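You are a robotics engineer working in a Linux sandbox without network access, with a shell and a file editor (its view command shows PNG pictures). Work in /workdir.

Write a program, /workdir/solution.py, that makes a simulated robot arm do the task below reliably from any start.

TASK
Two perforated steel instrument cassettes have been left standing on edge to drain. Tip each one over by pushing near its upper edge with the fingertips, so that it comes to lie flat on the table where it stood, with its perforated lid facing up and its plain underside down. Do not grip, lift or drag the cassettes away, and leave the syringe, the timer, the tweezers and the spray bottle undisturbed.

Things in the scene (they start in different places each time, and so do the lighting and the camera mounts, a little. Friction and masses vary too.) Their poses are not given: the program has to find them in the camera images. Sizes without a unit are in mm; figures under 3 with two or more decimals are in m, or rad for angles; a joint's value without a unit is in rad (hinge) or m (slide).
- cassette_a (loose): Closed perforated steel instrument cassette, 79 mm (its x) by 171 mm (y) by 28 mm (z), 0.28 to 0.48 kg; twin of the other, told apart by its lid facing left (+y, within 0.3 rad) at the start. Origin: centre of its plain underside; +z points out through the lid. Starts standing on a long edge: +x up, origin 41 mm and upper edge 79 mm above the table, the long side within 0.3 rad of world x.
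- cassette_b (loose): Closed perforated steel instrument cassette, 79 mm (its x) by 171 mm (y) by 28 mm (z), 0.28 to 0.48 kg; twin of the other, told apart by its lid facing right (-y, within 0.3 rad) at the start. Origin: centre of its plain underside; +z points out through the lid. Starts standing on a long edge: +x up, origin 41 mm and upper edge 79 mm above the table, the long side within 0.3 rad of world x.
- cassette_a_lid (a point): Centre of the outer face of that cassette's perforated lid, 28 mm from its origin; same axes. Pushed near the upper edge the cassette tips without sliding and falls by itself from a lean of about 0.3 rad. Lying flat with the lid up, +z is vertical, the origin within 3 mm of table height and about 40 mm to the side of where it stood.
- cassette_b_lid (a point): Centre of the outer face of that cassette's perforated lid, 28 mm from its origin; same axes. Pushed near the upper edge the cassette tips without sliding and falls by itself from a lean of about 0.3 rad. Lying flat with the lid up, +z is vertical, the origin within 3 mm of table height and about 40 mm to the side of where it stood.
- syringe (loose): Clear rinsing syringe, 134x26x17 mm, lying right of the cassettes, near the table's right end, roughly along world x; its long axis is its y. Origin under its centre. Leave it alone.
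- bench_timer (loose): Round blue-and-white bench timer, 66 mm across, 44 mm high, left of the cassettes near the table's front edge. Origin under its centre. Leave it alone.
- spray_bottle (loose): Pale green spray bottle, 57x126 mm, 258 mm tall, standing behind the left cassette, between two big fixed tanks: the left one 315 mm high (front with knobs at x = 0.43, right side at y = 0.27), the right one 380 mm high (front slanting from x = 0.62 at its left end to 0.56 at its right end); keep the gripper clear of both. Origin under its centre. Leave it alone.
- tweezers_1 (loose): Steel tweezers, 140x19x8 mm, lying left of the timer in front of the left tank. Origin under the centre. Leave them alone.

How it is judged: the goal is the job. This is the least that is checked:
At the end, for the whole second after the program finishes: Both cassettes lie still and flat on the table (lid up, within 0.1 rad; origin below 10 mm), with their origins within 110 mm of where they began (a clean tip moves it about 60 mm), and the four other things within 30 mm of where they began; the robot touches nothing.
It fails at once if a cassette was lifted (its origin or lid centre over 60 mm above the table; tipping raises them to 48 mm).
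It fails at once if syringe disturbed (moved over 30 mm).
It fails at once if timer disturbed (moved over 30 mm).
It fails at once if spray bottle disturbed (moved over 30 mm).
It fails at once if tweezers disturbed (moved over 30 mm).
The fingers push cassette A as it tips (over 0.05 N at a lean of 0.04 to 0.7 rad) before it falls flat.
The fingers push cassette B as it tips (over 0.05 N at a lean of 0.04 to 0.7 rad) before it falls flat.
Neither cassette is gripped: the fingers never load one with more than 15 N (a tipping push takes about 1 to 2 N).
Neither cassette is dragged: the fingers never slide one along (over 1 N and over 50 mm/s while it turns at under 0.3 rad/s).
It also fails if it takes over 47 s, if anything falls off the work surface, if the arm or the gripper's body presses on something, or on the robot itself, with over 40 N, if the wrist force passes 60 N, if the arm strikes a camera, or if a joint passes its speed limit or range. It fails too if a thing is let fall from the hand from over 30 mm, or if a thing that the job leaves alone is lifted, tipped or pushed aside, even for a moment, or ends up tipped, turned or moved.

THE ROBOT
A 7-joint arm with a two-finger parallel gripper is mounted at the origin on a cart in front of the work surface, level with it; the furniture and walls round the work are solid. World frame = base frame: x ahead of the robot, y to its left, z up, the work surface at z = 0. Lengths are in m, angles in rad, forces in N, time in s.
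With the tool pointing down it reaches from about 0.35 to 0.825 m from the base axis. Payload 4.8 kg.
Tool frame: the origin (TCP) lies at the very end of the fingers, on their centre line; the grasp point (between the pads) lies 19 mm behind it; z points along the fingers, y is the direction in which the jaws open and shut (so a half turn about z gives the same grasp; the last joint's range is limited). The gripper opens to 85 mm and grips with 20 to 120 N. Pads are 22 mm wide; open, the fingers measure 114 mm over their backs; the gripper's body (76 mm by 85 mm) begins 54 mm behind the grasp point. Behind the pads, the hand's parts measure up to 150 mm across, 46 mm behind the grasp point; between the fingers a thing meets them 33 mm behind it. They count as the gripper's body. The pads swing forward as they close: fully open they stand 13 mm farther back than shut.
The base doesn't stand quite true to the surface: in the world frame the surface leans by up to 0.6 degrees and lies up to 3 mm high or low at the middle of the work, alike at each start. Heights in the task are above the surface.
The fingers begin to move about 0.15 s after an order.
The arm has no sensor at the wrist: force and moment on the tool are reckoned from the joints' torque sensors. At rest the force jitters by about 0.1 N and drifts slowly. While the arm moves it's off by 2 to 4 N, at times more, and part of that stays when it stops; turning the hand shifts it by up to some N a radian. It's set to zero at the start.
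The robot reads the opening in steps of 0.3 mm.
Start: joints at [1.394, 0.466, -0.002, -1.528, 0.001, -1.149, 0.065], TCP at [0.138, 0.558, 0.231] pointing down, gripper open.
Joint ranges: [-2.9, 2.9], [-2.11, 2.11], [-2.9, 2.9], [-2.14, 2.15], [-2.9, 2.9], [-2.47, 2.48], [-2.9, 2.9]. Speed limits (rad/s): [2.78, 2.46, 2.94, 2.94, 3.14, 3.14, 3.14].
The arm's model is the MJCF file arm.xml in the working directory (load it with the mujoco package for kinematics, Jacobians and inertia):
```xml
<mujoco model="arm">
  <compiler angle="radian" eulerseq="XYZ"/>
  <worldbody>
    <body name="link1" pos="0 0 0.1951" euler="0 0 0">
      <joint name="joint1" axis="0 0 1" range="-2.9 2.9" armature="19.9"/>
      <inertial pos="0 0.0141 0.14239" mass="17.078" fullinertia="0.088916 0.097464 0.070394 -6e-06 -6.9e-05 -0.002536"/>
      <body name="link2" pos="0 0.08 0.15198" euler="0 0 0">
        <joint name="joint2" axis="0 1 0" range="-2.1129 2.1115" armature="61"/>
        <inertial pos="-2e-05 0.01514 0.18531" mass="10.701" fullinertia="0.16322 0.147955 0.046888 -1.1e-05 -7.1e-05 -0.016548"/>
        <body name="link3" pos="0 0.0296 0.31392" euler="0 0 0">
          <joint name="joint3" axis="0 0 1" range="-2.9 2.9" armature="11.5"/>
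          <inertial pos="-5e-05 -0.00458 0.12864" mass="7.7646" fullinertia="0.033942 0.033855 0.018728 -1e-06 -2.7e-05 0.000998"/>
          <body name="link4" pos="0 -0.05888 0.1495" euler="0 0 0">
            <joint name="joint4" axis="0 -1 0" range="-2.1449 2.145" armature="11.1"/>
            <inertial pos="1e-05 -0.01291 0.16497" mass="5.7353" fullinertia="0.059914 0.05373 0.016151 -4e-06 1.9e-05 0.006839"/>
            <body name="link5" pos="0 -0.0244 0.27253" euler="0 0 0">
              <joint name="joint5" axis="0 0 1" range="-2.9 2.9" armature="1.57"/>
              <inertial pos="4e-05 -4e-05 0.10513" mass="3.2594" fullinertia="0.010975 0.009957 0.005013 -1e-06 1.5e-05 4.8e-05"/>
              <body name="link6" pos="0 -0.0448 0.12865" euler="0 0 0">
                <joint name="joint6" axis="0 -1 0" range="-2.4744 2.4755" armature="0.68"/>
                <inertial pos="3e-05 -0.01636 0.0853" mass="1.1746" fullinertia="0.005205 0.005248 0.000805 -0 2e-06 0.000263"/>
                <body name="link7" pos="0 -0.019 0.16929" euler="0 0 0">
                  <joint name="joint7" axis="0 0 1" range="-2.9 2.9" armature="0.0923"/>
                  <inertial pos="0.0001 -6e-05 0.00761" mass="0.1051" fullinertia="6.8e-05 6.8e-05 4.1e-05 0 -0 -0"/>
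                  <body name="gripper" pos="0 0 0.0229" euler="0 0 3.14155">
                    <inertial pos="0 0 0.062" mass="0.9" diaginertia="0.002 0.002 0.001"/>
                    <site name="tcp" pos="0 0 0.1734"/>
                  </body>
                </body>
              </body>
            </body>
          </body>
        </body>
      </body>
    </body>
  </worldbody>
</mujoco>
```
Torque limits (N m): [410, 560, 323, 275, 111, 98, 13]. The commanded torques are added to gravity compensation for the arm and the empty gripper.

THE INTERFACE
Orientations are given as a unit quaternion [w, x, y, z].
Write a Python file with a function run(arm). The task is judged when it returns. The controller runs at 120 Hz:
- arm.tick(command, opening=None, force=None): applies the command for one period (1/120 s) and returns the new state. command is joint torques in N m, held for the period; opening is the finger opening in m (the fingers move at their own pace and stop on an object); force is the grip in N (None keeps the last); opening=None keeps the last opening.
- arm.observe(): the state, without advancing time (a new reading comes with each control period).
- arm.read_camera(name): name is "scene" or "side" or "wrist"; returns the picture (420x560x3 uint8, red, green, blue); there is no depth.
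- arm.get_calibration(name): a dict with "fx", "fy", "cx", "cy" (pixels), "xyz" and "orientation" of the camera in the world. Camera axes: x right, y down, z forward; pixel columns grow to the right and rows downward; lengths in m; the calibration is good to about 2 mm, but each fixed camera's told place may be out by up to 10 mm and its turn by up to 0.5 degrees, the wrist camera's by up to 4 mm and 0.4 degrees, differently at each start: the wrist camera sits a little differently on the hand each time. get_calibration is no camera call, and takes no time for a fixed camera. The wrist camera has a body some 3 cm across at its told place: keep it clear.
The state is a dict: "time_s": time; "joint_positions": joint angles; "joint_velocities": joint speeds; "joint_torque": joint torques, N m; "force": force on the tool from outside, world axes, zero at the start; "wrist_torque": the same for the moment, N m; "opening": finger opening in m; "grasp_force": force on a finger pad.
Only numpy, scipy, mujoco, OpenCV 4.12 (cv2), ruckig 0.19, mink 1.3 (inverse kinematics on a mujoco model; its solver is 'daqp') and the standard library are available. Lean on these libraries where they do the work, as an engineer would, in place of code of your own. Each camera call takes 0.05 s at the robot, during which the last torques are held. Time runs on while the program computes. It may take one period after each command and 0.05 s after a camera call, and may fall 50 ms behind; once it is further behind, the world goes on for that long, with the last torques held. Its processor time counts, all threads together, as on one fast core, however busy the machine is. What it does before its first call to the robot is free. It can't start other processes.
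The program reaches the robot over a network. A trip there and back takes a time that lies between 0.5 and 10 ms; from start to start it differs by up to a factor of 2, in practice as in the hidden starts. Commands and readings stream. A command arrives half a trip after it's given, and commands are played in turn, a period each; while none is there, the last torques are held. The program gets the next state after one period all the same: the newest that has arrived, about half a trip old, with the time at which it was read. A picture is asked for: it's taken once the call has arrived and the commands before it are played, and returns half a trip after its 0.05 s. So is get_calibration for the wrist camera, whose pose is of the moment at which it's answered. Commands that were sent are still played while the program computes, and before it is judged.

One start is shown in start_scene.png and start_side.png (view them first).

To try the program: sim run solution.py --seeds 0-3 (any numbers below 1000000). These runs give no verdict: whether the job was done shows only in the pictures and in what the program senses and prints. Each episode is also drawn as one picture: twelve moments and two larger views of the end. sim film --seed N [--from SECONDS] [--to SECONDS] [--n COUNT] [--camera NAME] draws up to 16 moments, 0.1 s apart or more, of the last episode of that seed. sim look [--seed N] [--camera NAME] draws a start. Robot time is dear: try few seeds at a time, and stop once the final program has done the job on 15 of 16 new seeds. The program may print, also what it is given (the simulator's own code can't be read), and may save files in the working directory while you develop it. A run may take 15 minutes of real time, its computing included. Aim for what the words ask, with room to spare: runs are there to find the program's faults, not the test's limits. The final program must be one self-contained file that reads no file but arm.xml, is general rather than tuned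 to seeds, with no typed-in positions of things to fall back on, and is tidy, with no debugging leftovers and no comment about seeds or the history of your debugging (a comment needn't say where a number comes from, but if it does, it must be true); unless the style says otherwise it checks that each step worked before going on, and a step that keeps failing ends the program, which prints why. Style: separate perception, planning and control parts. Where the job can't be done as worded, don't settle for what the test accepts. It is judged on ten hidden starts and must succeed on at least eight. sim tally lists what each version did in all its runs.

View /workdir/start_scene.png

View /workdir/start_side.png

```bash
cd /workdir; ls -la; sim --help; nproc; python -c "import sys;print(sys.version)"
```

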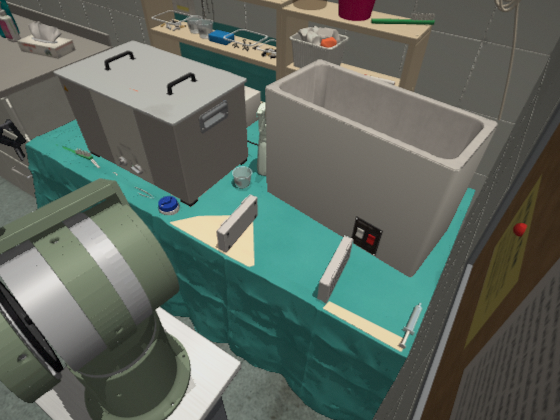

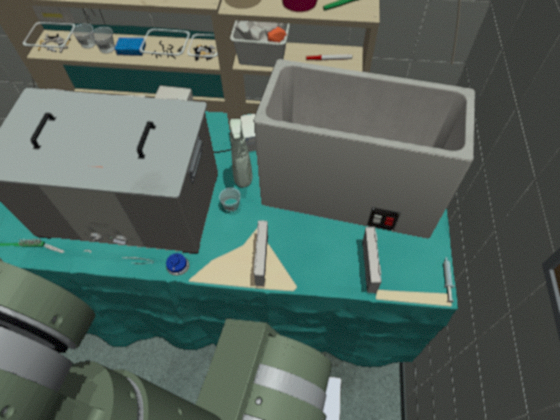

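```text
total 700
drwxr-xr-x  3 agent agent   4096 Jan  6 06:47 .
drwxr-xr-x 23 root  root    4096 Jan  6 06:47 ..
-rw-r--r--  1 agent agent   2423 Jan  1  1970 arm.xml
drwxr-xr-x  2 agent agent   4096 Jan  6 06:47 pics
-rw-r--r--  1 agent agent 337442 Jan  1  1970 start_scene.png
-rw-r--r--  1 agent agent 357245 Jan  1  1970 start_side.png
usage: sim [-h] {run,look,film,tally} ...

positional arguments:
  {run,look,film,tally}

options:
  -h, --help            show this help message and exit
4
3.13.15 (main, Aug  5 2026, 12:25:43) [GCC 15.3.0]
```

```bash
cd /workdir; for c in run look film tally; do sim $c --help; done; ls pics; for s in 1 2 3; do sim look --seed $s; done; ls pics
```

```text
usage: sim run [-h] [--seeds SEEDS] [--film] program

positional arguments:
  program

options:
  -h, --help     show this help message and exit
  --seeds SEEDS
  --film
usage: sim look [-h] [--seed SEED] [--camera CAMERA]

options:
  -h, --help       show this help message and exit
  --seed SEED
  --camera CAMERA
usage: sim film [-h] [--seed SEED] [--from START] [--to STOP] [--n N]
                [--camera CAMERA]

options:
  -h, --help       show this help message and exit
  --seed SEED
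  --from START
  --to STOP
  --n N
  --camera CAMERA
usage: sim tally [-h] [program]

positional arguments:
  program

options:
  -h, --help  show this help message and exit
picture: /workdir/pics/look_1.png
picture: /workdir/pics/look_2.png
picture: /workdir/pics/look_3.png
look_1.png
look_2.png
look_3.png
```

View /workdir/pics/look_1.png

View /workdir/pics/look_2.png

```bash
cd /workdir; mkdir -p d; cat > probe.py <<'E'
import numpy as np, cv2, pickle, time, os
def run(arm):
    s=arm.observe(); print(s)
    out={}
    for n in ("scene","side","wrist"):
        c=arm.get_calibration(n); print(n,c)
        out[n]=(arm.read_camera(n),c)
    out['s']=s
    k=len([f for f in os.listdir('d') if f.startswith('p')])
    pickle.dump(out,open('d/p%d_%d.pkl'%(k,int(abs(out['scene'][1]['xyz'][0])*1e6)),'wb'))
    for i in range(5):
        print(arm.tick(np.zeros(7))['time_s'])
E
sim run probe.py --seeds 0-3; ls d pics
```

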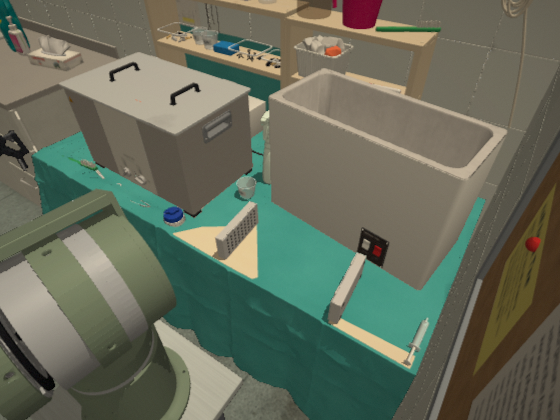

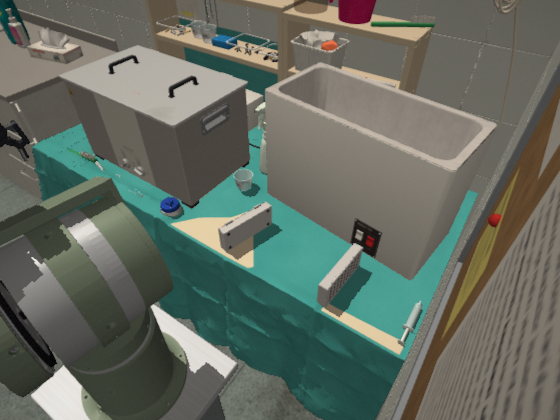

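```text
seed 0: ran (1.52 s)
  peaks (forces smoothed over 0.04 s; joint_speed as a share of its limit): {'wrist_N': 0.04, 'joint_speed': 0.0}
  printed:
    {'time_s': 0.0, 'joint_positions': array([ 1.39438718e+00,  4.66220391e-01, -1.51482635e-03, -1.52818433e+00,
            8.60657687e-04, -1.14871620e+00,  6.46130917e-02]), 'joint_velocities': array([-1.04128914e-03, -4.31574963e-04, -8.58274564e-04, -3.37812524e-05,
            4.89147778e-04,  1.59722908e-03,  1.57705028e-04]), 'joint_torque': array([ 4.03107352e-01, -7.44769171e+01, -4.54273450e+00,  2.71465843e+01,
           -1.20453859e+00, -2.95497939e-02,  2.28762406e-02]), 'force': array([0., 0., 0.]), 'wrist_torque': array([-0.0023367 , -0.00151146, -0.00351476]), 'grasp_force': 0.0, 'opening': 0.085408}
    scene {'fx': 377.37231962218056, 'fy': 377.37231962218056, 'cx': 280.7861316277378, 'cy': 204.7733884721041, 'xyz': array([-0.11068207, -0.45058665,  0.81647003]), 'orientation': array([-0.35942041,  0.80092884, -0.44394351,  0.1795665 ])}
    side {'fx': 440.86650603082006, 'fy': 440.86650603082006, 'cx': 282.59504875263207, 'cy': 213.7997567282608, 'xyz': array([-0.15186219, -0.05634308,  1.1439261 ]), 'orientation': array([-0.22019948,  0.69958289, -0.65264312,  0.19013926])}
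    wrist {'fx': 311.3102030209354, 'fy': 311.3102030209354, 'cx': 281.3583965325143, 'cy': 204.5746213950028, 'xyz': array([0.14300593, 0.64014093, 0.37259703]), 'orientation': array([ 0.15817875,  0.97998786, -0.11934814, -0.01895516])}
    0.175
    0.1833
    0.1917
    0.2
    0.2083
seed 1: ran (1.51 s)
  peaks (forces smoothed over 0.04 s; joint_speed as a share of its limit): {'wrist_N': 0.04, 'joint_speed': 0.0}
  printed:
    {'time_s': 0.0, 'joint_positions': array([ 1.39439554e+00,  4.66228056e-01, -1.52649105e-03, -1.52819266e+00,
            8.63020487e-04, -1.14869407e+00,  6.45965591e-02]), 'joint_velocities': array([-8.90035644e-04, -4.74452319e-05,  1.11512109e-03,  8.61027028e-04,
            6.18984800e-04,  8.12105338e-04,  4.54038202e-04]), 'joint_torque': array([ 4.06443826e-01, -7.44520905e+01, -4.53079948e+00,  2.71761375e+01,
           -1.18242343e+00, -2.00146672e-02,  2.24875239e-02]), 'force': array([0., 0., 0.]), 'wrist_torque': array([ 0.0034684 , -0.00793555,  0.00234781]), 'grasp_force': 0.0, 'opening': 0.085408}
    scene {'fx': 377.37231962218056, 'fy': 377.37231962218056, 'cx': 280.7861316277378, 'cy': 204.7733884721041, 'xyz': array([-0.09277554, -0.43102611,  0.815529  ]), 'orientation': array([-0.36057165,  0.80482615, -0.43202225,  0.18867889])}
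    side {'fx': 440.86650603082006, 'fy': 440.86650603082006, 'cx': 282.59504875263207, 'cy': 213.7997567282608, 'xyz': array([-0.13428051, -0.05193242,  1.16772399]), 'orientation': array([-0.20706339,  0.70075315, -0.65666103,  0.18672458])}
    wrist {'fx': 311.3102030209354, 'fy': 311.3102030209354, 'cx': 281.3583965325143, 'cy': 204.5746213950028, 'xyz': array([0.14300441, 0.64014176, 0.37260099]), 'orientation': array([ 0.15817875,  0.97998786, -0.11934814, -0.01895516])}
    0.175
    0.1833
    0.1917
    0.2
    0.2083
seed 2: ran (1.52 s)
  peaks (forces smoothed over 0.04 s; joint_speed as a share of its limit): {'wrist_N': 0.04, 'joint_speed': 0.0}
  printed:
    {'time_s': 0.0, 'joint_positions': array([ 1.39440680e+00,  4.66228343e-01, -1.52111150e-03, -1.52818511e+00,
            8.53920375e-04, -1.14868736e+00,  6.46021334e-02]), 'joint_velocities': array([ 0.00063783,  0.00036524,  0.00061821, -0.00078785,  0.0004913 ,
            0.00028434,  0.00013431]), 'joint_torque': array([ 4.02659472e-01, -7.44748785e+01, -4.56790469e+00,  2.71463135e+01,
           -1.19773710e+00, -2.78648527e-02, -3.97757621e-03]), 'force': array([0., 0., 0.]), 'wrist_torque': array([ 0.00087351,  0.00455714, -0.00248199]), 'grasp_force': 0.0, 'opening': 0.085408}
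    scene {'fx': 377.37231962218056, 'fy': 377.37231962218056, 'cx': 280.7861316277378, 'cy': 204.7733884721041, 'xyz': array([-0.11665067, -0.44769586,  0.82108839]), 'orientation': array([-0.35594647,  0.80748187, -0.43141331,  0.18750386])}
    side {'fx': 440.86650603082006, 'fy': 440.86650603082006, 'cx': 282.59504875263207, 'cy': 213.7997567282608, 'xyz': array([-0.12807499, -0.05449166,  1.16352992]), 'orientation': array([-0.22660405,  0.7104215 , -0.63927186,  0.1878387 ])}
    wrist {'fx': 311.3102030209354, 'fy': 311.3102030209354, 'cx': 281.3583965325143, 'cy': 204.5746213950028, 'xyz': array([0.14299765, 0.64013833, 0.37260418]), 'orientation': array([ 0.15817866,  0.97998785, -0.11934833, -0.01895521])}
    0.1833
    0.1917
    0.2
    0.2083
    0.2167
seed 3: ran (1.52 s)
  peaks (forces smoothed over 0.04 s; joint_speed as a share of its limit): {'wrist_N': 0.04, 'joint_speed': 0.0}
  printed:
    {'time_s': 0.0, 'joint_positions': array([ 1.39439869e+00,  4.66226838e-01, -1.52946567e-03, -1.52818606e+00,
            8.74277890e-04, -1.14869848e+00,  6.46047709e-02]), 'joint_velocities': array([ 9.79195677e-05,  5.69384187e-04, -2.05771524e-04, -5.47021503e-04,
           -9.81940843e-06, -6.02367716e-04, -5.79218253e-07]), 'joint_torque': array([ 4.27864871e-01, -7.44642767e+01, -4.55494303e+00,  2.71236406e+01,
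           -1.19838254e+00, -1.34549120e-02,  2.76689267e-02]), 'force': array([0., 0., 0.]), 'wrist_torque': array([-0.00230837, -0.00320906, -0.00490721]), 'grasp_force': 0.0, 'opening': 0.085408}
    scene {'fx': 377.37231962218056, 'fy': 377.37231962218056, 'cx': 280.7861316277378, 'cy': 204.7733884721041, 'xyz': array([-0.105818  , -0.43514851,  0.8257806 ]), 'orientation': array([-0.35648867,  0.81682073, -0.41128694,  0.19121396])}
    side {'fx': 440.86650603082006, 'fy': 440.86650603082006, 'cx': 282.59504875263207, 'cy': 213.7997567282608, 'xyz': array([-0.15241728, -0.05514377,  1.16080531]), 'orientation': array([-0.21695093,  0.72694189, -0.62094187,  0.19727893])}
    wrist {'fx': 311.3102030209354, 'fy': 311.3102030209354, 'cx': 281.3583965325143, 'cy': 204.5746213950028, 'xyz': array([0.14300341, 0.64014044, 0.37259994]), 'orientation': array([ 0.15817866,  0.97998785, -0.11934833, -0.01895521])}
    0.1833
    0.1917
    0.2
    0.2083
    0.2167
seed 0 drawn, picture: /workdir/pics/film_4_0.png
seed 1 drawn, picture: /workdir/pics/film_4_1.png
seed 2 drawn, picture: /workdir/pics/film_4_2.png
seed 3 drawn, picture: /workdir/pics/film_4_3.png
4 run
d:
p0_105818.pkl
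p1_92775.pkl
p2_110682.pkl
p3_116650.pkl

pics:
film_4_0.png
film_4_1.png
film_4_2.png
film_4_3.png
look_1.png
look_2.png
look_3.png
```

```bash
cd /workdir; cat > v.py <<'E'
import pickle,glob,cv2,numpy as np
from scipy.spatial.transform import Rotation as R
rows=[]
for f in sorted(glob.glob('d/p*.pkl')):
    d=pickle.load(open(f,'rb'))
    a=cv2.resize(d['scene'][0][170:330,170:430],None,fx=3,fy=3,interpolation=cv2.INTER_CUBIC)
    b=cv2.resize(d['side'][0][170:330,170:430],None,fx=3,fy=3,interpolation=cv2.INTER_CUBIC)
    rows.append(np.hstack([a,b]))
cv2.imwrite('pics/z.png',np.vstack(rows)[...,::-1])
cv2.imwrite('pics/w.png',d['wrist'][0][...,::-1])
d=pickle.load(open('d/p2_110682.pkl','rb'))
def bp(n,u,v,z=0):
    c=d[n][1];q=c['orientation'];r=R.from_quat([*q[1:],q[0]]).as_matrix()@[(u-c['cx'])/c['fx'],(v-c['cy'])/c['fy'],1]
    return (c['xyz']+r*(z-c['xyz'][2])/r[2]).round(3)
for nm,p in dict(c1n=(260,285),c1f=(262,222,.08),c2n=(374,291),c2f=(371,228,.08),timer=(177,268),cup=(230,207),spray=(243,185),tl=(190,283),tr=(452,305),tankl=(263,203),tankr=(434,234),syr=(448,280),lt=(200,250),tanktl=(258,122,.38),tanktr=(470,160,.38)).items(): print(nm,bp('side',*p))
import mujoco
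m=mujoco.MjModel.from_xml_path('arm.xml');dd=mujoco.MjData(m);dd.qpos[:]=d['s']['joint_positions'];mujoco.mj_forward(m,dd)
T=dd.site_xmat[0].reshape(3,3);print(dd.site_xpos,T)
c=d['wrist'][1];q=c['orientation'];print(T.T@(c['xyz']-dd.site_xpos[0]),T.T@R.from_quat([*q[1:],q[0]]).as_matrix())
print(dd.xpos)
E
python v.py
```

View /workdir/pics/z.png

View /workdir/pics/w.png

View /workdir/pics/film_4_0.png

```text
c1n [0.365 0.071 0.   ]
c1f [0.525 0.077 0.08 ]
c2n [ 0.368 -0.247  0.   ]
c2f [ 0.524 -0.233  0.08 ]
timer [0.403 0.318 0.   ]
cup [0.626 0.194 0.   ]
spray [0.715 0.164 0.   ]
tl [0.358 0.271 0.   ]
tr [ 0.341 -0.457  0.   ]
tankl [0.648 0.091 0.   ]
tankr [ 0.565 -0.434  0.   ]
syr [ 0.415 -0.455  0.   ]
lt [0.466 0.262 0.   ]
tanktl [0.621 0.079 0.38 ]
tanktr [ 0.528 -0.41   0.38 ]
[[0.13806107 0.5576793  0.23059553]] [[ 2.40310919e-01  9.70695896e-01 -3.72683710e-04]
 [ 9.70694760e-01 -2.40311208e-01 -1.48517080e-03]
 [-1.53120928e-03 -4.85936277e-06 -9.99998828e-01]]
[ 0.08101594 -0.01501719 -0.14212565] [[ 4.06075728e-04 -9.49721072e-01 -3.13096984e-01]
 [ 9.99999731e-01  1.94511563e-04  7.06949922e-04]
 [-6.10504253e-04 -3.13097187e-01  9.49720895e-01]]
[[ 0.          0.          0.        ]
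 [ 0.          0.          0.1951    ]
 [-0.07875842  0.01403965  0.34708   ]
 [-0.08313464  0.15815551  0.62749646]
 [-0.01338879  0.21390318  0.76108097]
 [ 0.0546331   0.45410168  0.64907356]
 [ 0.11949791  0.56158861  0.59618707]
 [ 0.13813422  0.55797084  0.4268953 ]
 [ 0.13812569  0.55793683  0.40399533]]
```

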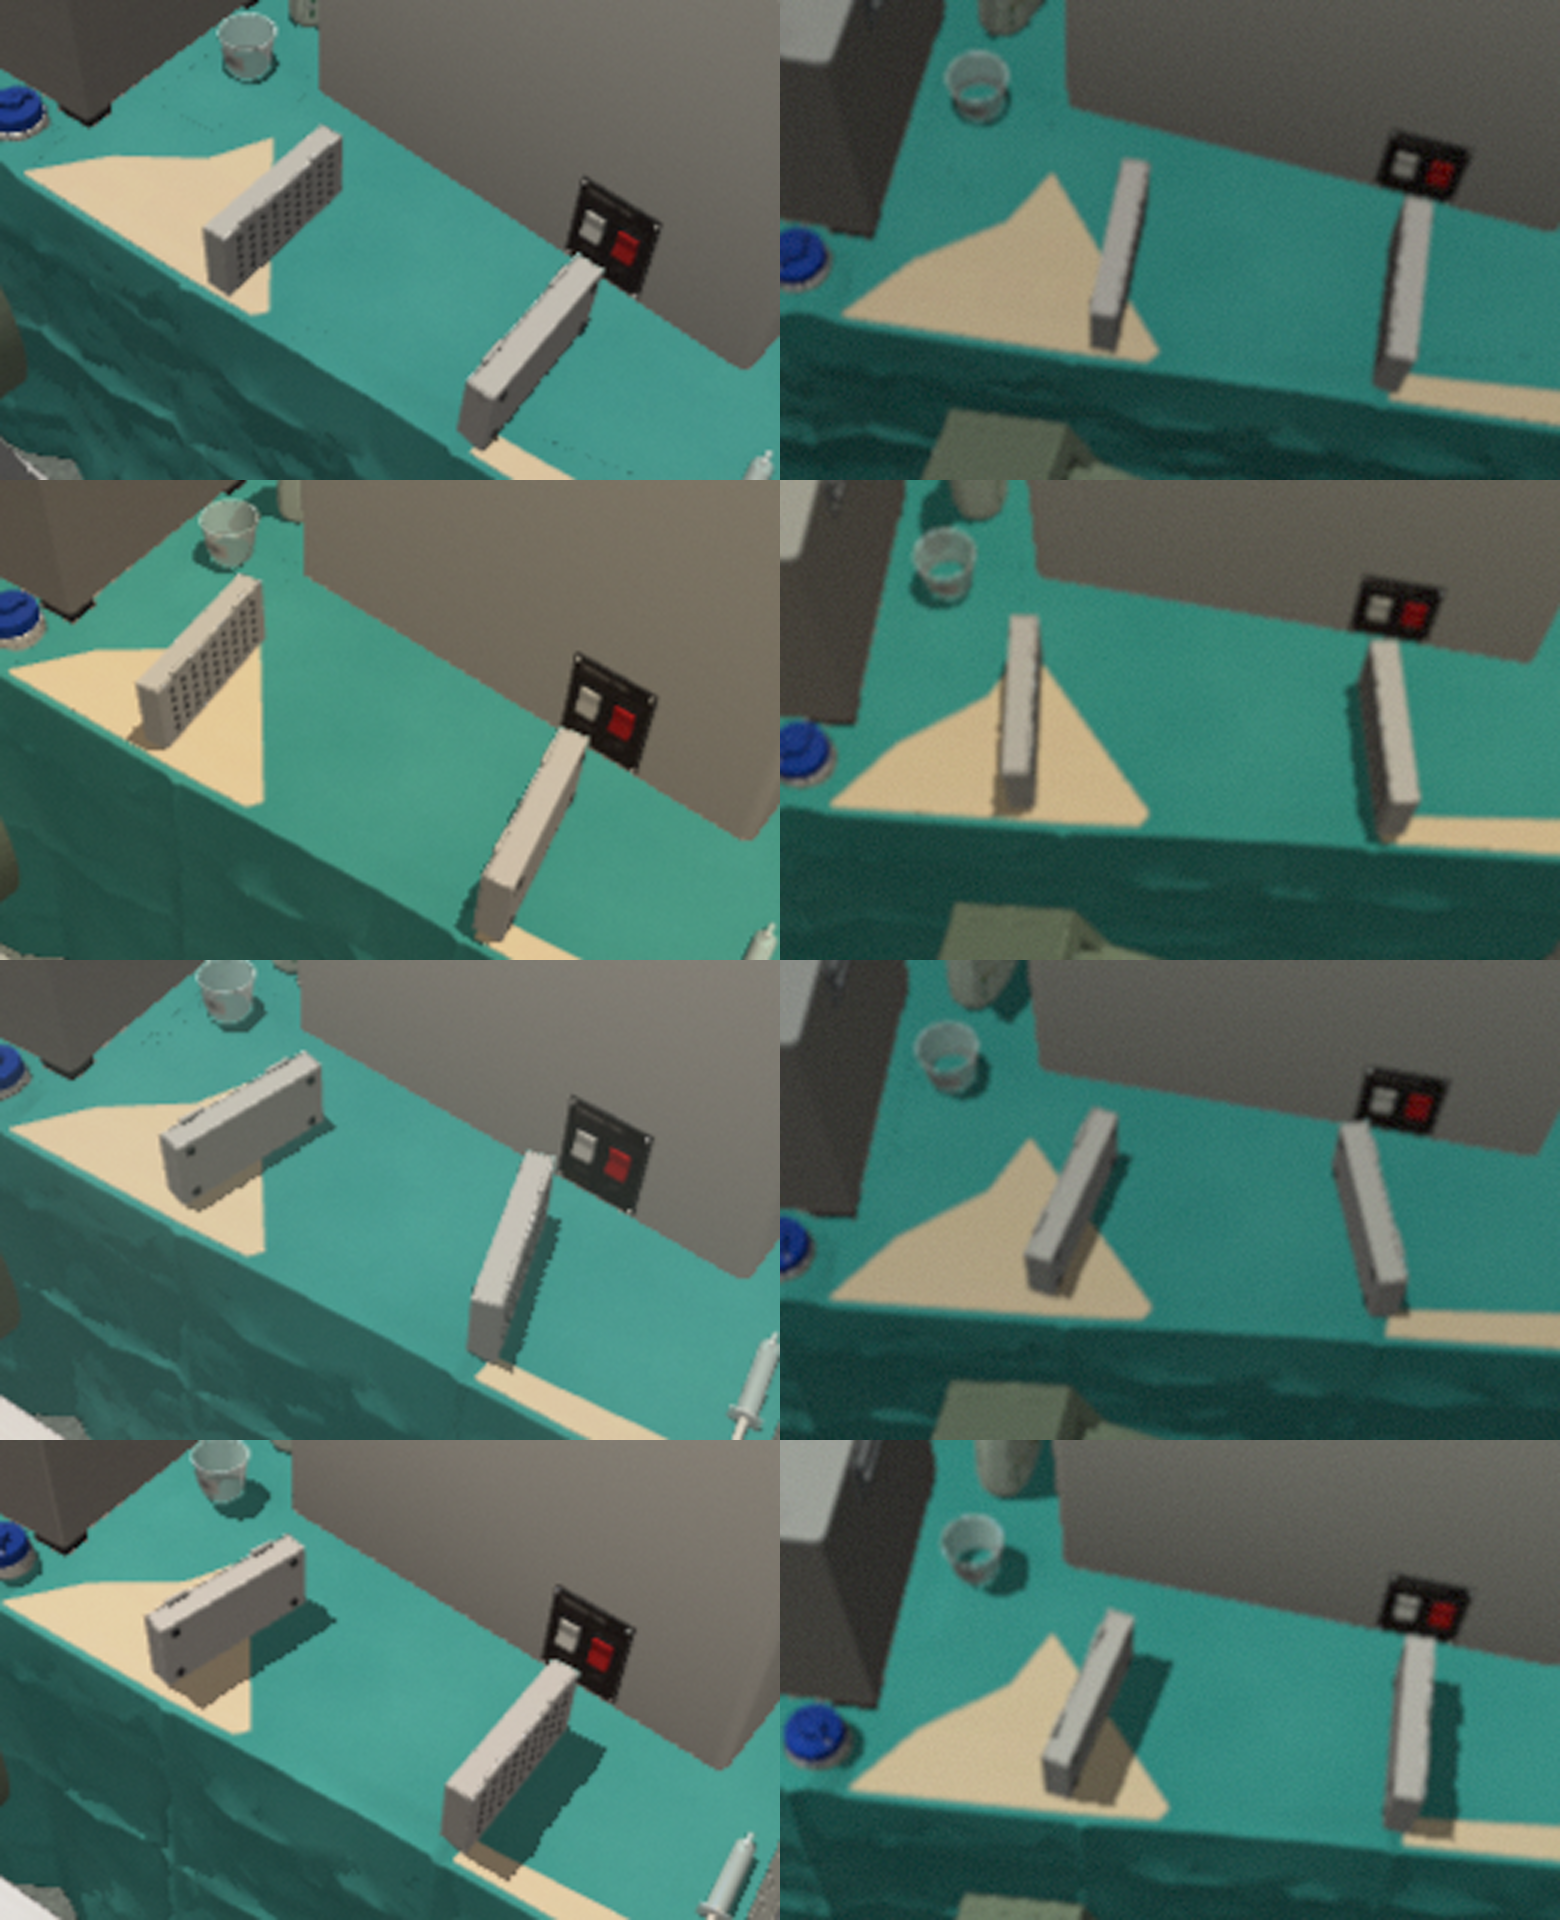

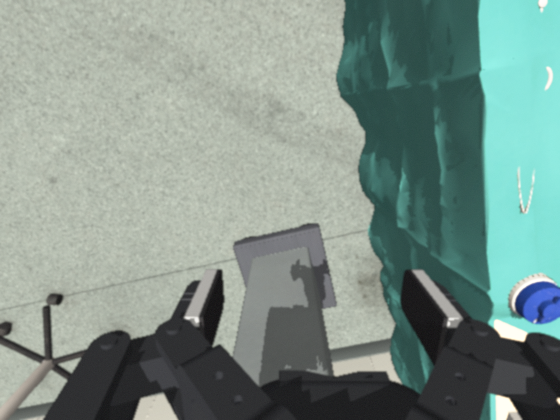

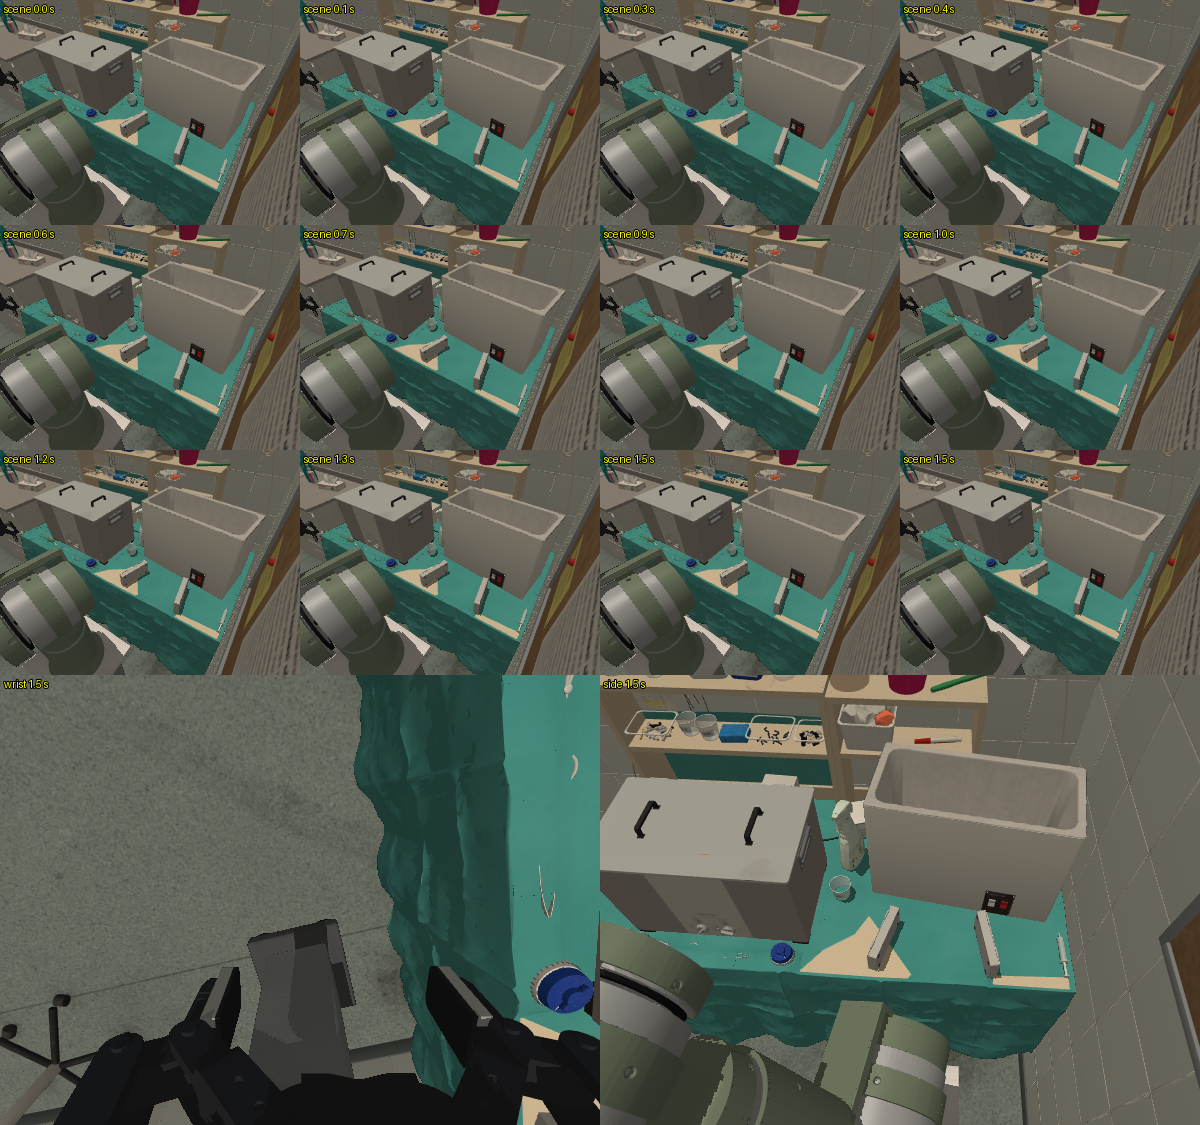

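```bash
cd /workdir; cat > per.py <<'E'
import cv2, numpy as np
from scipy.spatial.transform import Rotation
LENGTH, WIDTH, THICKNESS = 0.171, 0.079, 0.028
STANDING = np.array([LENGTH, THICKNESS, WIDTH])
LYING = np.array([LENGTH, WIDTH, THICKNESS])
class View:
    def __init__(self, image, cal):
        self.image = image.astype(np.float32)
        self.origin = np.asarray(cal["xyz"], float)
        self.axes = Rotation.from_quat(np.roll(cal["orientation"], -1)).as_matrix()
        self.focal = np.array([cal["fx"], cal["fy"]])
        self.centre = np.array([cal["cx"], cal["cy"]])
    def project(self, points):
        local = (points - self.origin) @ self.axes
        return local[..., :2] / local[..., 2:] * self.focal + self.centre
    def colours(self, pixels):
        return cv2.remap(self.image, pixels.astype(np.float32), None, cv2.INTER_LINEAR, borderMode=cv2.BORDER_REPLICATE)

def candidates(view, n=4):
    cell=0.002
    xs=np.arange(0.28,0.66,cell); ys=np.arange(-0.45,0.33,cell)
    X,Y=np.meshgrid(xs,ys)
    rgb=view.colours(view.project(np.dstack([X,Y,np.full_like(X,WIDTH)])))
    white=2*rgb.min(2)-rgb.max(2)
    yaws=np.linspace(-.36,.36,13)
    u,v=np.meshgrid(*[np.arange(-50,51)*cell]*2)
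    S=[]
    for a in yaws:
        al=u*np.cos(a)+v*np.sin(a); ac=-u*np.sin(a)+v*np.cos(a)
        k=((abs(al)<LENGTH/2)&(abs(ac)<THICKNESS/2-.002)).astype(np.float32)
        b=cv2.filter2D(white,-1,k/k.sum())
        sh=lambda d: cv2.warpAffine(b,np.array([[1,0,-d*np.sin(a)/cell],[0,1,d*np.cos(a)/cell]]),b.shape[::-1],borderMode=cv2.BORDER_REPLICATE)
        S.append(b-np.maximum(sh(.03),sh(-.03)))
    S=np.array(S);best=S.max(0);out=[]
    for _ in range(n):
        i,j=np.unravel_index(best.argmax(),best.shape)
        out.append(np.array([xs[j],ys[i],yaws[S[:,i,j].argmax()],best[i,j]]))
        best[abs(ys-ys[i])<.08]=-1e9
    return out
if __name__=="__main__":
    import glob,pickle,time
    np.set_printoptions(precision=3,suppress=True)
    for f in sorted(glob.glob('d/p*.pkl')):
        d=pickle.load(open(f,'rb'))
        for n in('side','scene'):
            t=time.process_time();print(f,n,*candidates(View(*d[n])),round(time.process_time()-t,2))
E
python per.py
cat > ctl.py <<'E'
import mink, mujoco, numpy as np, ruckig
from scipy.interpolate import CubicSpline
from scipy.spatial.transform import Rotation
DT=1/120
TORQUE_LIMITS=np.array([410,560,323,275,111,98,13.])
class Failure(Exception): pass
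def tool_rotation(heading):
    c, s = np.cos(heading), np.sin(heading)
    return np.array([[c, s, 0], [s, -c, 0], [0, 0, -1.0]])
class Planner:
    def __init__(self, model):
        self.configuration = mink.Configuration(model)
        self.tool = mink.FrameTask("tcp", "site", position_cost=1.0, orientation_cost=0.5)
        self.posture = mink.PostureTask(model, cost=[0, 0, 0.05, 0, 0, 0, 0])
        self.posture.set_target(np.zeros(7))
        self.limits = [mink.ConfigurationLimit(model, min_distance_from_limits=0.04)]
    def pose(self,q):
        self.configuration.update(q)
        f=self.configuration.get_transform_frame_to_world("tcp","site");r=f.rotation().as_matrix()
        return np.append(f.translation(),np.arctan2(r[1,0],r[0,0]))
    def solve(self,pose,q):
        self.configuration.update(q)
        self.tool.set_target(mink.SE3.from_rotation_and_translation(mink.SO3.from_matrix(tool_rotation(pose[3])),pose[:3]))
        for _ in range(30):
            v=mink.solve_ik(self.configuration,[self.tool,self.posture],1.0,"daqp",damping=1e-6,limits=self.limits)
            self.configuration.integrate_inplace(v,1.0)
            if np.abs(v).max()<1e-3: break
        e=self.tool.compute_error(self.configuration)
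        if np.linalg.norm(e[:3])>.002: raise Failure(f"unreachable {pose} {e}")
        return self.configuration.q.copy()
    def trajectory(self,q,poses,speed):
        poses=np.vstack([self.pose(q),poses])
        steps=np.diff(poses,axis=0)*[1,1,1,.1]
        knots=np.append(0,np.cumsum(np.linalg.norm(steps,axis=1)))
        path=CubicSpline(knots,poses)
        s=np.linspace(0,knots[-1],max(6,int(knots[-1]/.04)))
        joints=[q]
        for p in path(s[1:]): joints.append(self.solve(p,joints[-1]))
        spline=CubicSpline(s,joints)
        inp=ruckig.InputParameter(1);inp.target_position=[knots[-1]]
        inp.current_position=[0.]
        inp.max_velocity=[min(speed,1.2/np.abs(spline(s,1)).max())];inp.max_acceleration=[.6];inp.max_jerk=[3.]
        tr=ruckig.Trajectory(1);ruckig.Ruckig(1).calculate(inp,tr)
        def at(t):
            (p,),(v,),(a,)=tr.at_time(min(t,tr.duration))
            return spline(p),spline(p,1)*v,spline(p,2)*v*v+spline(p,1)*a
        return at,tr.duration
class Controller:
    def __init__(self,arm,model):
        self.arm=arm;self.model=model;self.data=mujoco.MjData(model);model.opt.gravity[:]=0
        self.state=arm.observe();self.goal=self.state['joint_positions'].copy();self.bias=np.zeros(7);self.log=[]
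        self.M=np.zeros((7,7))
    def step(self,q,v,a):
        s=self.state;d=self.data
        d.qpos[:]=s['joint_positions'];d.qvel[:]=v;mujoco.mj_forward(self.model,d)
        e=q-s['joint_positions'];w=22
        def inertia(x):
            r=np.zeros(7);mujoco.mj_mulM(self.model,d,r,x);return r
        self.bias+=inertia(w*w*4*e)*DT
        tau=inertia(a+w*w*e+1.6*w*(v-s['joint_velocities']))+d.qfrc_bias+self.bias
        self.state=self.arm.tick(np.clip(tau,-.8*TORQUE_LIMITS,.8*TORQUE_LIMITS),opening=0.0,force=20)
        self.goal=q
        self.log.append(np.r_[s['time_s'],q,e,tau,self.bias,s['force'],s['joint_velocities']])
    def follow(self,at,T):
        t0=self.state['time_s']
        for k in range(int((T+.25)/DT)): self.step(*at(k*DT))
E
cat > mk.sh <<'E'
sed '/^if __name__/,$d' per.py > t.py; cat ctl.py $1 >> t.py
E
cat > col.py <<'E'
import pickle
def run(arm):
    model=mujoco.MjModel.from_xml_path('arm.xml');P=Planner(model);C=Controller(arm,model)
    out={n:(arm.read_camera(n),arm.get_calibration(n)) for n in('scene','side')}
    cs=sorted([c for c in candidates(View(*out['side'])) if c[1]>-.37][:2],key=lambda c:-c[1]);print(cs)
    C.state=arm.tick(np.zeros(7))
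    def go(p,v=.3): C.follow(*P.trajectory(C.goal,np.atleast_2d(p),v))
    go([[.17,.45,.36,.8],[.29,.27,.40,-.3],[.39,cs[0][1],.36,-np.pi/2]],.4)
    for i,c in enumerate(cs):
        go([min(c[0],.45),c[1],.18,c[2]-np.pi/2])
        out['w%d'%i]=(arm.read_camera('wrist'),arm.get_calibration('wrist'))
        for n in('scene','side'): out[n+str(i)]=(arm.read_camera(n),arm.get_calibration(n))
        C.state=arm.tick(C.bias)
    out['log']=np.array(C.log);out['cs']=cs
    pickle.dump(out,open('d/c%d.pkl'%int(abs(out['scene'][1]['xyz'][0])*1e6),'wb'))
E
sh mk.sh col.py
```

```text
d/p0_105818.pkl side [  0.46   -0.252  -0.06  145.839] [  0.464   0.018   0.    101.94 ] [ 0.644  0.188  0.24  40.682] [ 0.416 -0.428 -0.18  37.152] 0.08
d/p0_105818.pkl scene [  0.454  -0.254   0.    138.675] [ 0.456  0.02   0.    83.974] [ 0.466 -0.428  0.36  46.786] [ 0.56   0.156  0.36  30.29 ] 0.06
d/p1_92775.pkl side [  0.454  -0.252   0.    123.558] [ 0.464  0.092  0.06  89.645] [ 0.644  0.186  0.18  44.322] [ 0.408 -0.426 -0.18  38.069] 0.06
d/p1_92775.pkl scene [  0.458  -0.256   0.12  125.341] [ 0.468  0.098  0.06  69.662] [ 0.468 -0.426  0.36  42.733] [ 0.438  0.224  0.    35.082] 0.06
d/p2_110682.pkl side [  0.45   -0.216   0.12  127.389] [ 0.458  0.056 -0.3   89.879] [ 0.656  0.194 -0.24  31.924] [ 0.49  -0.39   0.24  22.659] 0.06
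d/p2_110682.pkl scene [  0.464  -0.234   0.18  149.091] [ 0.47   0.05  -0.3   80.505] [ 0.472 -0.43   0.36  46.321] [ 0.562  0.152  0.36  29.416] 0.06
d/p3_116650.pkl side [  0.466  -0.234  -0.06  166.052] [ 0.476  0.066 -0.24  92.063] [ 0.658  0.202  0.    40.335] [ 0.46   0.292  0.18  18.96 ] 0.06
d/p3_116650.pkl scene [  0.452  -0.246   0.    121.87 ] [ 0.458  0.06  -0.24  87.077] [ 0.558  0.162  0.36  32.133] [ 0.472 -0.422  0.36  31.359] 0.06
```

```bash
cd /workdir; sim run t.py --seeds 4-5
```

```text
seed 4: ran (8.44 s, 0.06 s of it while the program computed)
  peaks (forces smoothed over 0.04 s; joint_speed as a share of its limit): {'wrist_N': 0.97, 'joint_speed': 0.35}
  printed:
    [array([ 0.474     ,  0.082     , -0.36      , 80.38899231]), array([  0.454     ,  -0.28      ,   0.        , 153.81733704])]
seed 5: ran (8.55 s, 0.07 s of it while the program computed)
  peaks (forces smoothed over 0.04 s; joint_speed as a share of its limit): {'wrist_N': 0.96, 'joint_speed': 0.34}
  printed:
    [array([ 0.472     ,  0.094     , -0.18      , 93.86534882]), array([  0.456     ,  -0.252     ,  -0.18      , 175.56759644])]
seed 4 drawn, picture: /workdir/pics/film_6_4.png
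seed 5 drawn, picture: /workdir/pics/film_6_5.png
2 run
```

View /workdir/pics/film_6_4.png

```bash
cd /workdir; cat > v2.py <<'E'
import pickle,glob,cv2,numpy as np
np.set_printoptions(precision=2,suppress=True,linewidth=200)
rows=[]
for f in sorted(glob.glob('d/c*.pkl')):
    d=pickle.load(open(f,'rb'))
    rows+=[np.hstack([d['w0'][0],d['w1'][0],d['scene1'][0]])]
    L=d['log'];print('maxerr mrad',abs(L[:,8:15]).max(0)*1e3)
for r in L[::25]: print(round(r[0],2),r[8:15]*1e3,r[22:29],r[29:32],r[1:8])
cv2.imwrite('pics/z.png',np.vstack(rows)[...,::-1])
E
python v2.py
```

View /workdir/pics/z.png

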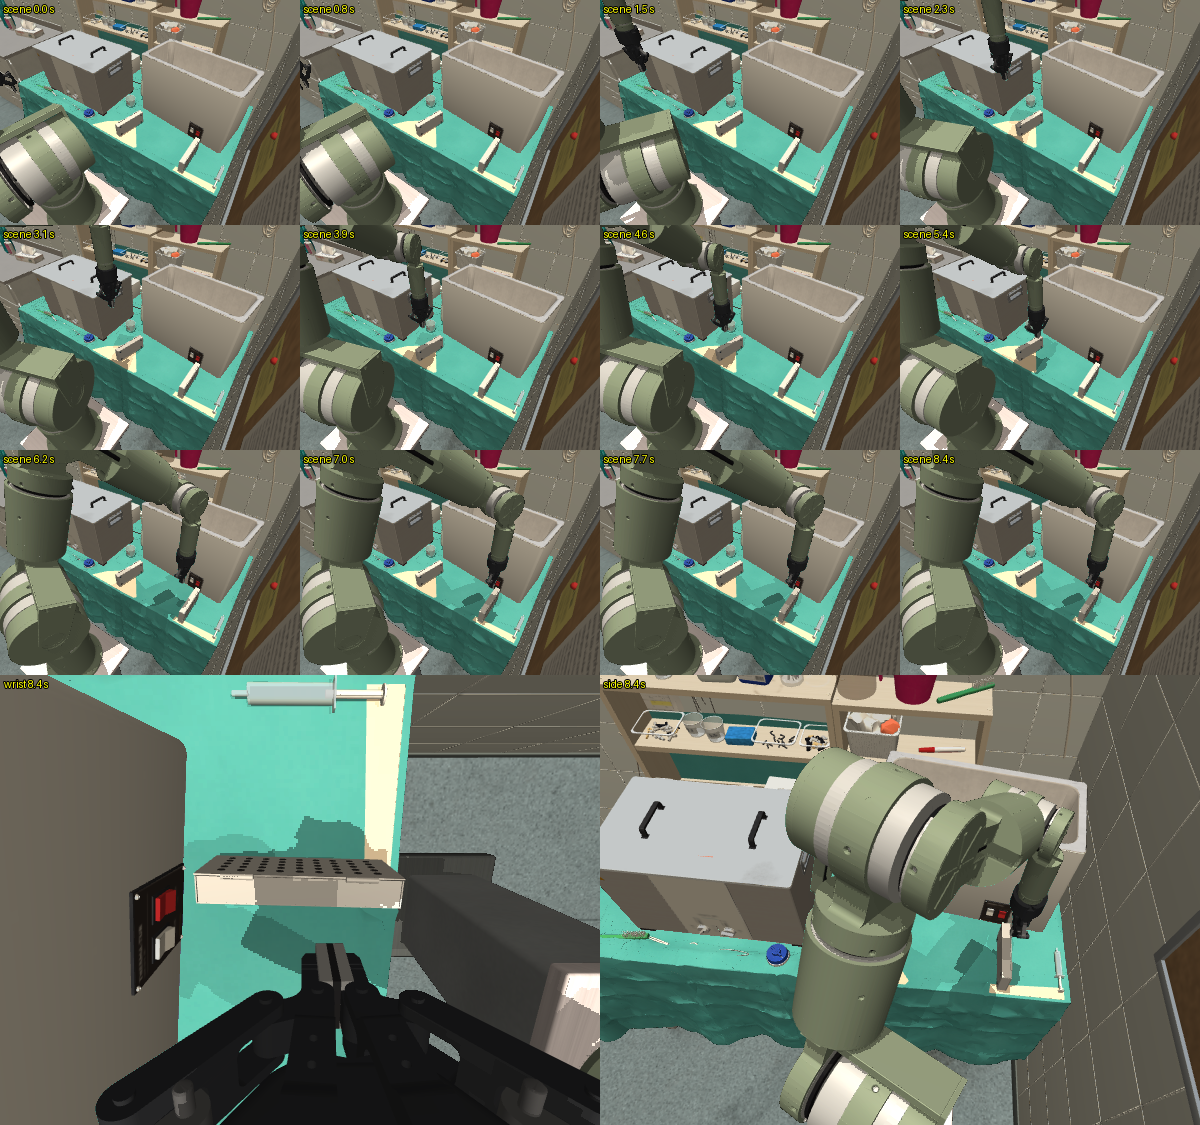

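```text
maxerr mrad [ 1.68  1.7   1.61  6.61  1.27 22.42 25.08]
maxerr mrad [ 1.66  1.72  1.61  6.55  1.34 23.14 25.4 ]
0.18 [ 0.01  0.   -0.    0.    0.01  0.01 -0.01] [ 0.  0. -0.  0.  0.  0. -0.] [ 0.2   0.07 -0.12] [ 1.39  0.47 -0.   -1.53  0.   -1.15  0.06]
0.38 [-0.5  -1.01  0.28 -1.22 -0.15 -7.38  9.05] [ -0.99 -17.23   0.13  -1.39  -0.03  -0.63   0.09] [ 0.2   0.3  -2.79] [ 1.39  0.46 -0.   -1.53  0.   -1.16  0.07]
0.59 [-1.35 -0.41  1.3  -2.31 -0.75 -8.97  9.09] [-12.91 -32.6    2.94 -14.33  -0.29  -4.16   0.53] [ 1.88  3.91 -2.41] [ 1.39  0.41 -0.   -1.54  0.   -1.2   0.13]
0.8 [-0.66 -0.25  1.24 -0.83 -0.87 -3.44  4.07] [-20.42 -39.85   9.83 -21.47  -0.8   -5.95   0.76] [ 2.2   3.37 -1.31] [ 1.37  0.32  0.   -1.55 -0.   -1.27  0.25]
1.01 [-0.39 -0.05  0.32 -0.39 -0.86 -0.83  2.41] [-24.57 -42.69  12.75 -24.24  -1.35  -6.56   0.88] [0.97 4.99 0.33] [ 1.31  0.21  0.   -1.57 -0.   -1.36  0.44]
1.22 [-0.45 -0.04  0.1  -0.29 -0.87  0.56  1.17] [-28.2  -44.47  13.39 -25.96  -1.94  -6.58   0.94] [ 1.23  5.91 -1.3 ] [ 1.21  0.12  0.   -1.6  -0.   -1.42  0.65]
1.42 [-0.4   0.08  0.06 -0.16 -0.88  0.99  0.4 ] [-31.87 -43.18  13.5  -27.07  -2.54  -6.33   0.97] [3.31 4.48 0.92] [ 1.07  0.04  0.   -1.64 -0.   -1.45  0.87]
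1.63 [-0.34  0.17  0.07 -0.01 -0.87  1.7   0.1 ] [-35.01 -39.85  13.68 -27.44  -3.13  -5.99   0.98] [ 1.92  5.85 -0.65] [ 0.89 -0.    0.   -1.68  0.   -1.46  1.08]
1.84 [-0.19  0.13  0.07 -0.   -0.86 17.62  0.17] [-37.16 -35.83  14.12 -27.15  -3.72  -3.44   0.98] [ 4.18  8.27 -0.56] [ 0.71 -0.02  0.   -1.72  0.   -1.45  1.31]
2.05 [ 0.2   1.6   0.09  0.15 -0.85 14.71 -0.04] [-37.39  -8.54  15.06 -26.44  -4.3    2.74   0.99] [ 4.85  7.7  -0.03] [ 0.53 -0.01  0.   -1.74  0.   -1.41  1.53]
2.26 [ 0.35  0.63 -0.35  0.2  -0.88  3.93 -1.08] [-35.51  19.39  14.32 -25.56  -4.87   5.3    0.97] [ 7.11  7.87 -1.6 ] [ 0.4   0.    0.   -1.76 -0.   -1.38  1.72]
2.47 [ 0.57  0.17 -0.36  0.18 -0.85  0.5  -2.07] [-31.55  28.09  12.78 -24.71  -5.44   5.85   0.91] [7.19 6.1  0.09] [ 0.32  0.01  0.   -1.77 -0.   -1.36  1.83]
2.68 [ 0.46  0.04 -0.36  0.16 -0.86 -0.31 -2.2 ] [-27.08  30.19  11.15 -23.87  -6.01   5.85   0.82] [6.76 7.89 0.71] [ 0.3   0.01  0.   -1.77 -0.   -1.36  1.87]
2.88 [ 0.41 -0.01 -0.38  0.15 -0.87 -0.33 -2.01] [-23.72  30.14   9.38 -23.12  -6.58   5.76   0.74] [5.9  8.76 0.8 ] [ 0.3   0.01  0.   -1.77 -0.   -1.36  1.87]
3.09 [ 0.33  0.12 -0.37 -0.22 -0.87  0.36 -1.53] [-20.52  30.43   7.6  -22.63  -7.16   5.68   0.67] [5.88 8.47 1.28] [ 0.3   0.01  0.   -1.77 -0.   -1.36  1.87]
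3.3 [-0.09  0.05 -0.37 -0.29 -0.87  0.94  1.4 ] [-21.02  33.2    5.65 -23.97  -7.76   5.97   0.71] [7.83 7.39 2.96] [ 0.3   0.02  0.   -1.79 -0.   -1.33  1.89]
3.51 [-0.04  0.16 -0.38 -0.52 -0.87  2.01  1.34] [-21.69  35.86   3.69 -26.1   -8.35   6.42   0.76] [8.71 6.38 2.07] [ 0.29  0.07  0.   -1.83 -0.   -1.24  1.95]
3.72 [ 0.    0.08 -0.4  -0.2   0.77  1.59  0.97] [-21.97  38.46   1.72 -27.82  -8.73   6.98   0.8 ] [7.57 4.81 1.25] [ 0.28  0.15  0.   -1.88 -0.   -1.11  2.05]
3.92 [ 0.02  0.03 -0.42  0.28  1.31 -0.26 -0.07] [-21.97  39.36  -0.25 -27.43  -7.92   7.18   0.82] [ 9.05  6.09 -0.28] [ 0.27  0.24  0.   -1.91 -0.   -0.99  2.13]
4.13 [ 0.04 -0.05 -0.43  0.47  1.3  -1.78 -0.94] [-21.93  39.63  -2.31 -25.55  -7.08   6.84   0.8 ] [9.38 4.4  1.81] [ 0.26  0.29  0.   -1.92 -0.   -0.93  2.18]
4.34 [ 0.02 -0.02 -0.42  0.32  1.31 -1.78 -1.03] [-21.76  38.22  -4.4  -23.75  -6.23   6.27   0.76] [9.04 3.37 1.32] [ 0.26  0.3   0.   -1.92 -0.   -0.92  2.19]
4.55 [ 0.01 -0.19 -0.43  0.31  1.32 -1.76 -1.03] [-21.67  34.57  -6.51 -22.39  -5.39   5.73   0.72] [8.97 3.55 1.55] [ 0.26  0.3   0.   -1.92 -0.   -0.92  2.19]
4.94 [-0.18 -0.72 -0.44 -0.35  1.31 -1.54 -6.25] [-22.39  26.77  -8.73 -21.74  -4.55   5.2    0.64] [8.97 5.24 1.17] [ 0.26  0.3   0.   -1.92 -0.   -0.92  2.19]
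5.15 [ -0.27  -1.09  -0.45  -0.2    1.31   0.8  -22.58] [-24.17  -8.97 -11.23 -22.88  -3.74   5.01  -0.1 ] [ 8.24  8.4  -1.42] [ 0.22  0.3   0.   -1.93 -0.   -0.91  2.13]
5.36 [-0.39 -0.3  -0.44 -0.04  1.32  3.7  -9.02] [-27.69 -25.57 -13.66 -23.34  -2.95   5.74  -0.66] [ 7.47  7.75 -1.31] [ 0.12  0.29  0.   -1.94 -0.   -0.91  1.98]
5.57 [-0.33  1.68  0.07  5.45  1.31 -1.99 -3.23] [-30.66 -12.44 -14.03 -15.85  -2.14   5.93  -0.87] [ 8.09  8.09 -1.48] [-0.02  0.29  0.   -1.94 -0.   -0.91  1.79]
5.78 [ -0.13   0.76   0.06   4.11   1.31 -10.16  -0.84] [-33.06  19.48 -13.36  11.76  -1.39   4.56  -0.94] [ 7.22  7.21 -1.25] [-0.15  0.31  0.   -1.91 -0.   -0.92  1.59]
5.98 [  0.03   0.29   0.06   1.74   1.31 -20.42  -0.02] [-33.56  31.34 -13.13  23.8   -0.49  -0.43  -0.95] [ 9.19  6.94 -0.49] [-0.28  0.34  0.   -1.86 -0.   -0.94  1.4 ]
6.19 [ 0.26  0.08  0.07  0.65  1.32 -7.44  0.76] [-32.04  35.04 -12.84  28.48   0.43  -4.47  -0.94] [8.08 6.22 0.01] [-0.39  0.39  0.   -1.8  -0.   -0.96  1.23]
6.4 [ 0.3   0.01  0.05 -0.16  1.3  -1.57  1.78] [-29.79  35.69 -12.36  29.33   1.33  -5.64  -0.89] [7.17 4.06 1.15] [-0.46  0.42  0.   -1.74 -0.   -0.98  1.12]
6.61 [ 0.28 -0.02  0.04 -0.57  1.32  0.13  1.96] [-26.42  35.36 -11.81  27.08   2.23  -5.81  -0.81] [7.36 6.75 1.65] [-0.49  0.43  0.   -1.72 -0.   -0.98  1.09]
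6.82 [ 0.31 -0.    0.04 -0.57  1.31  0.33  1.78] [-23.73  35.07 -11.36  24.21   3.13  -5.77  -0.74] [7.95 6.37 1.12] [-0.49  0.43  0.   -1.72 -0.   -0.98  1.09]
```

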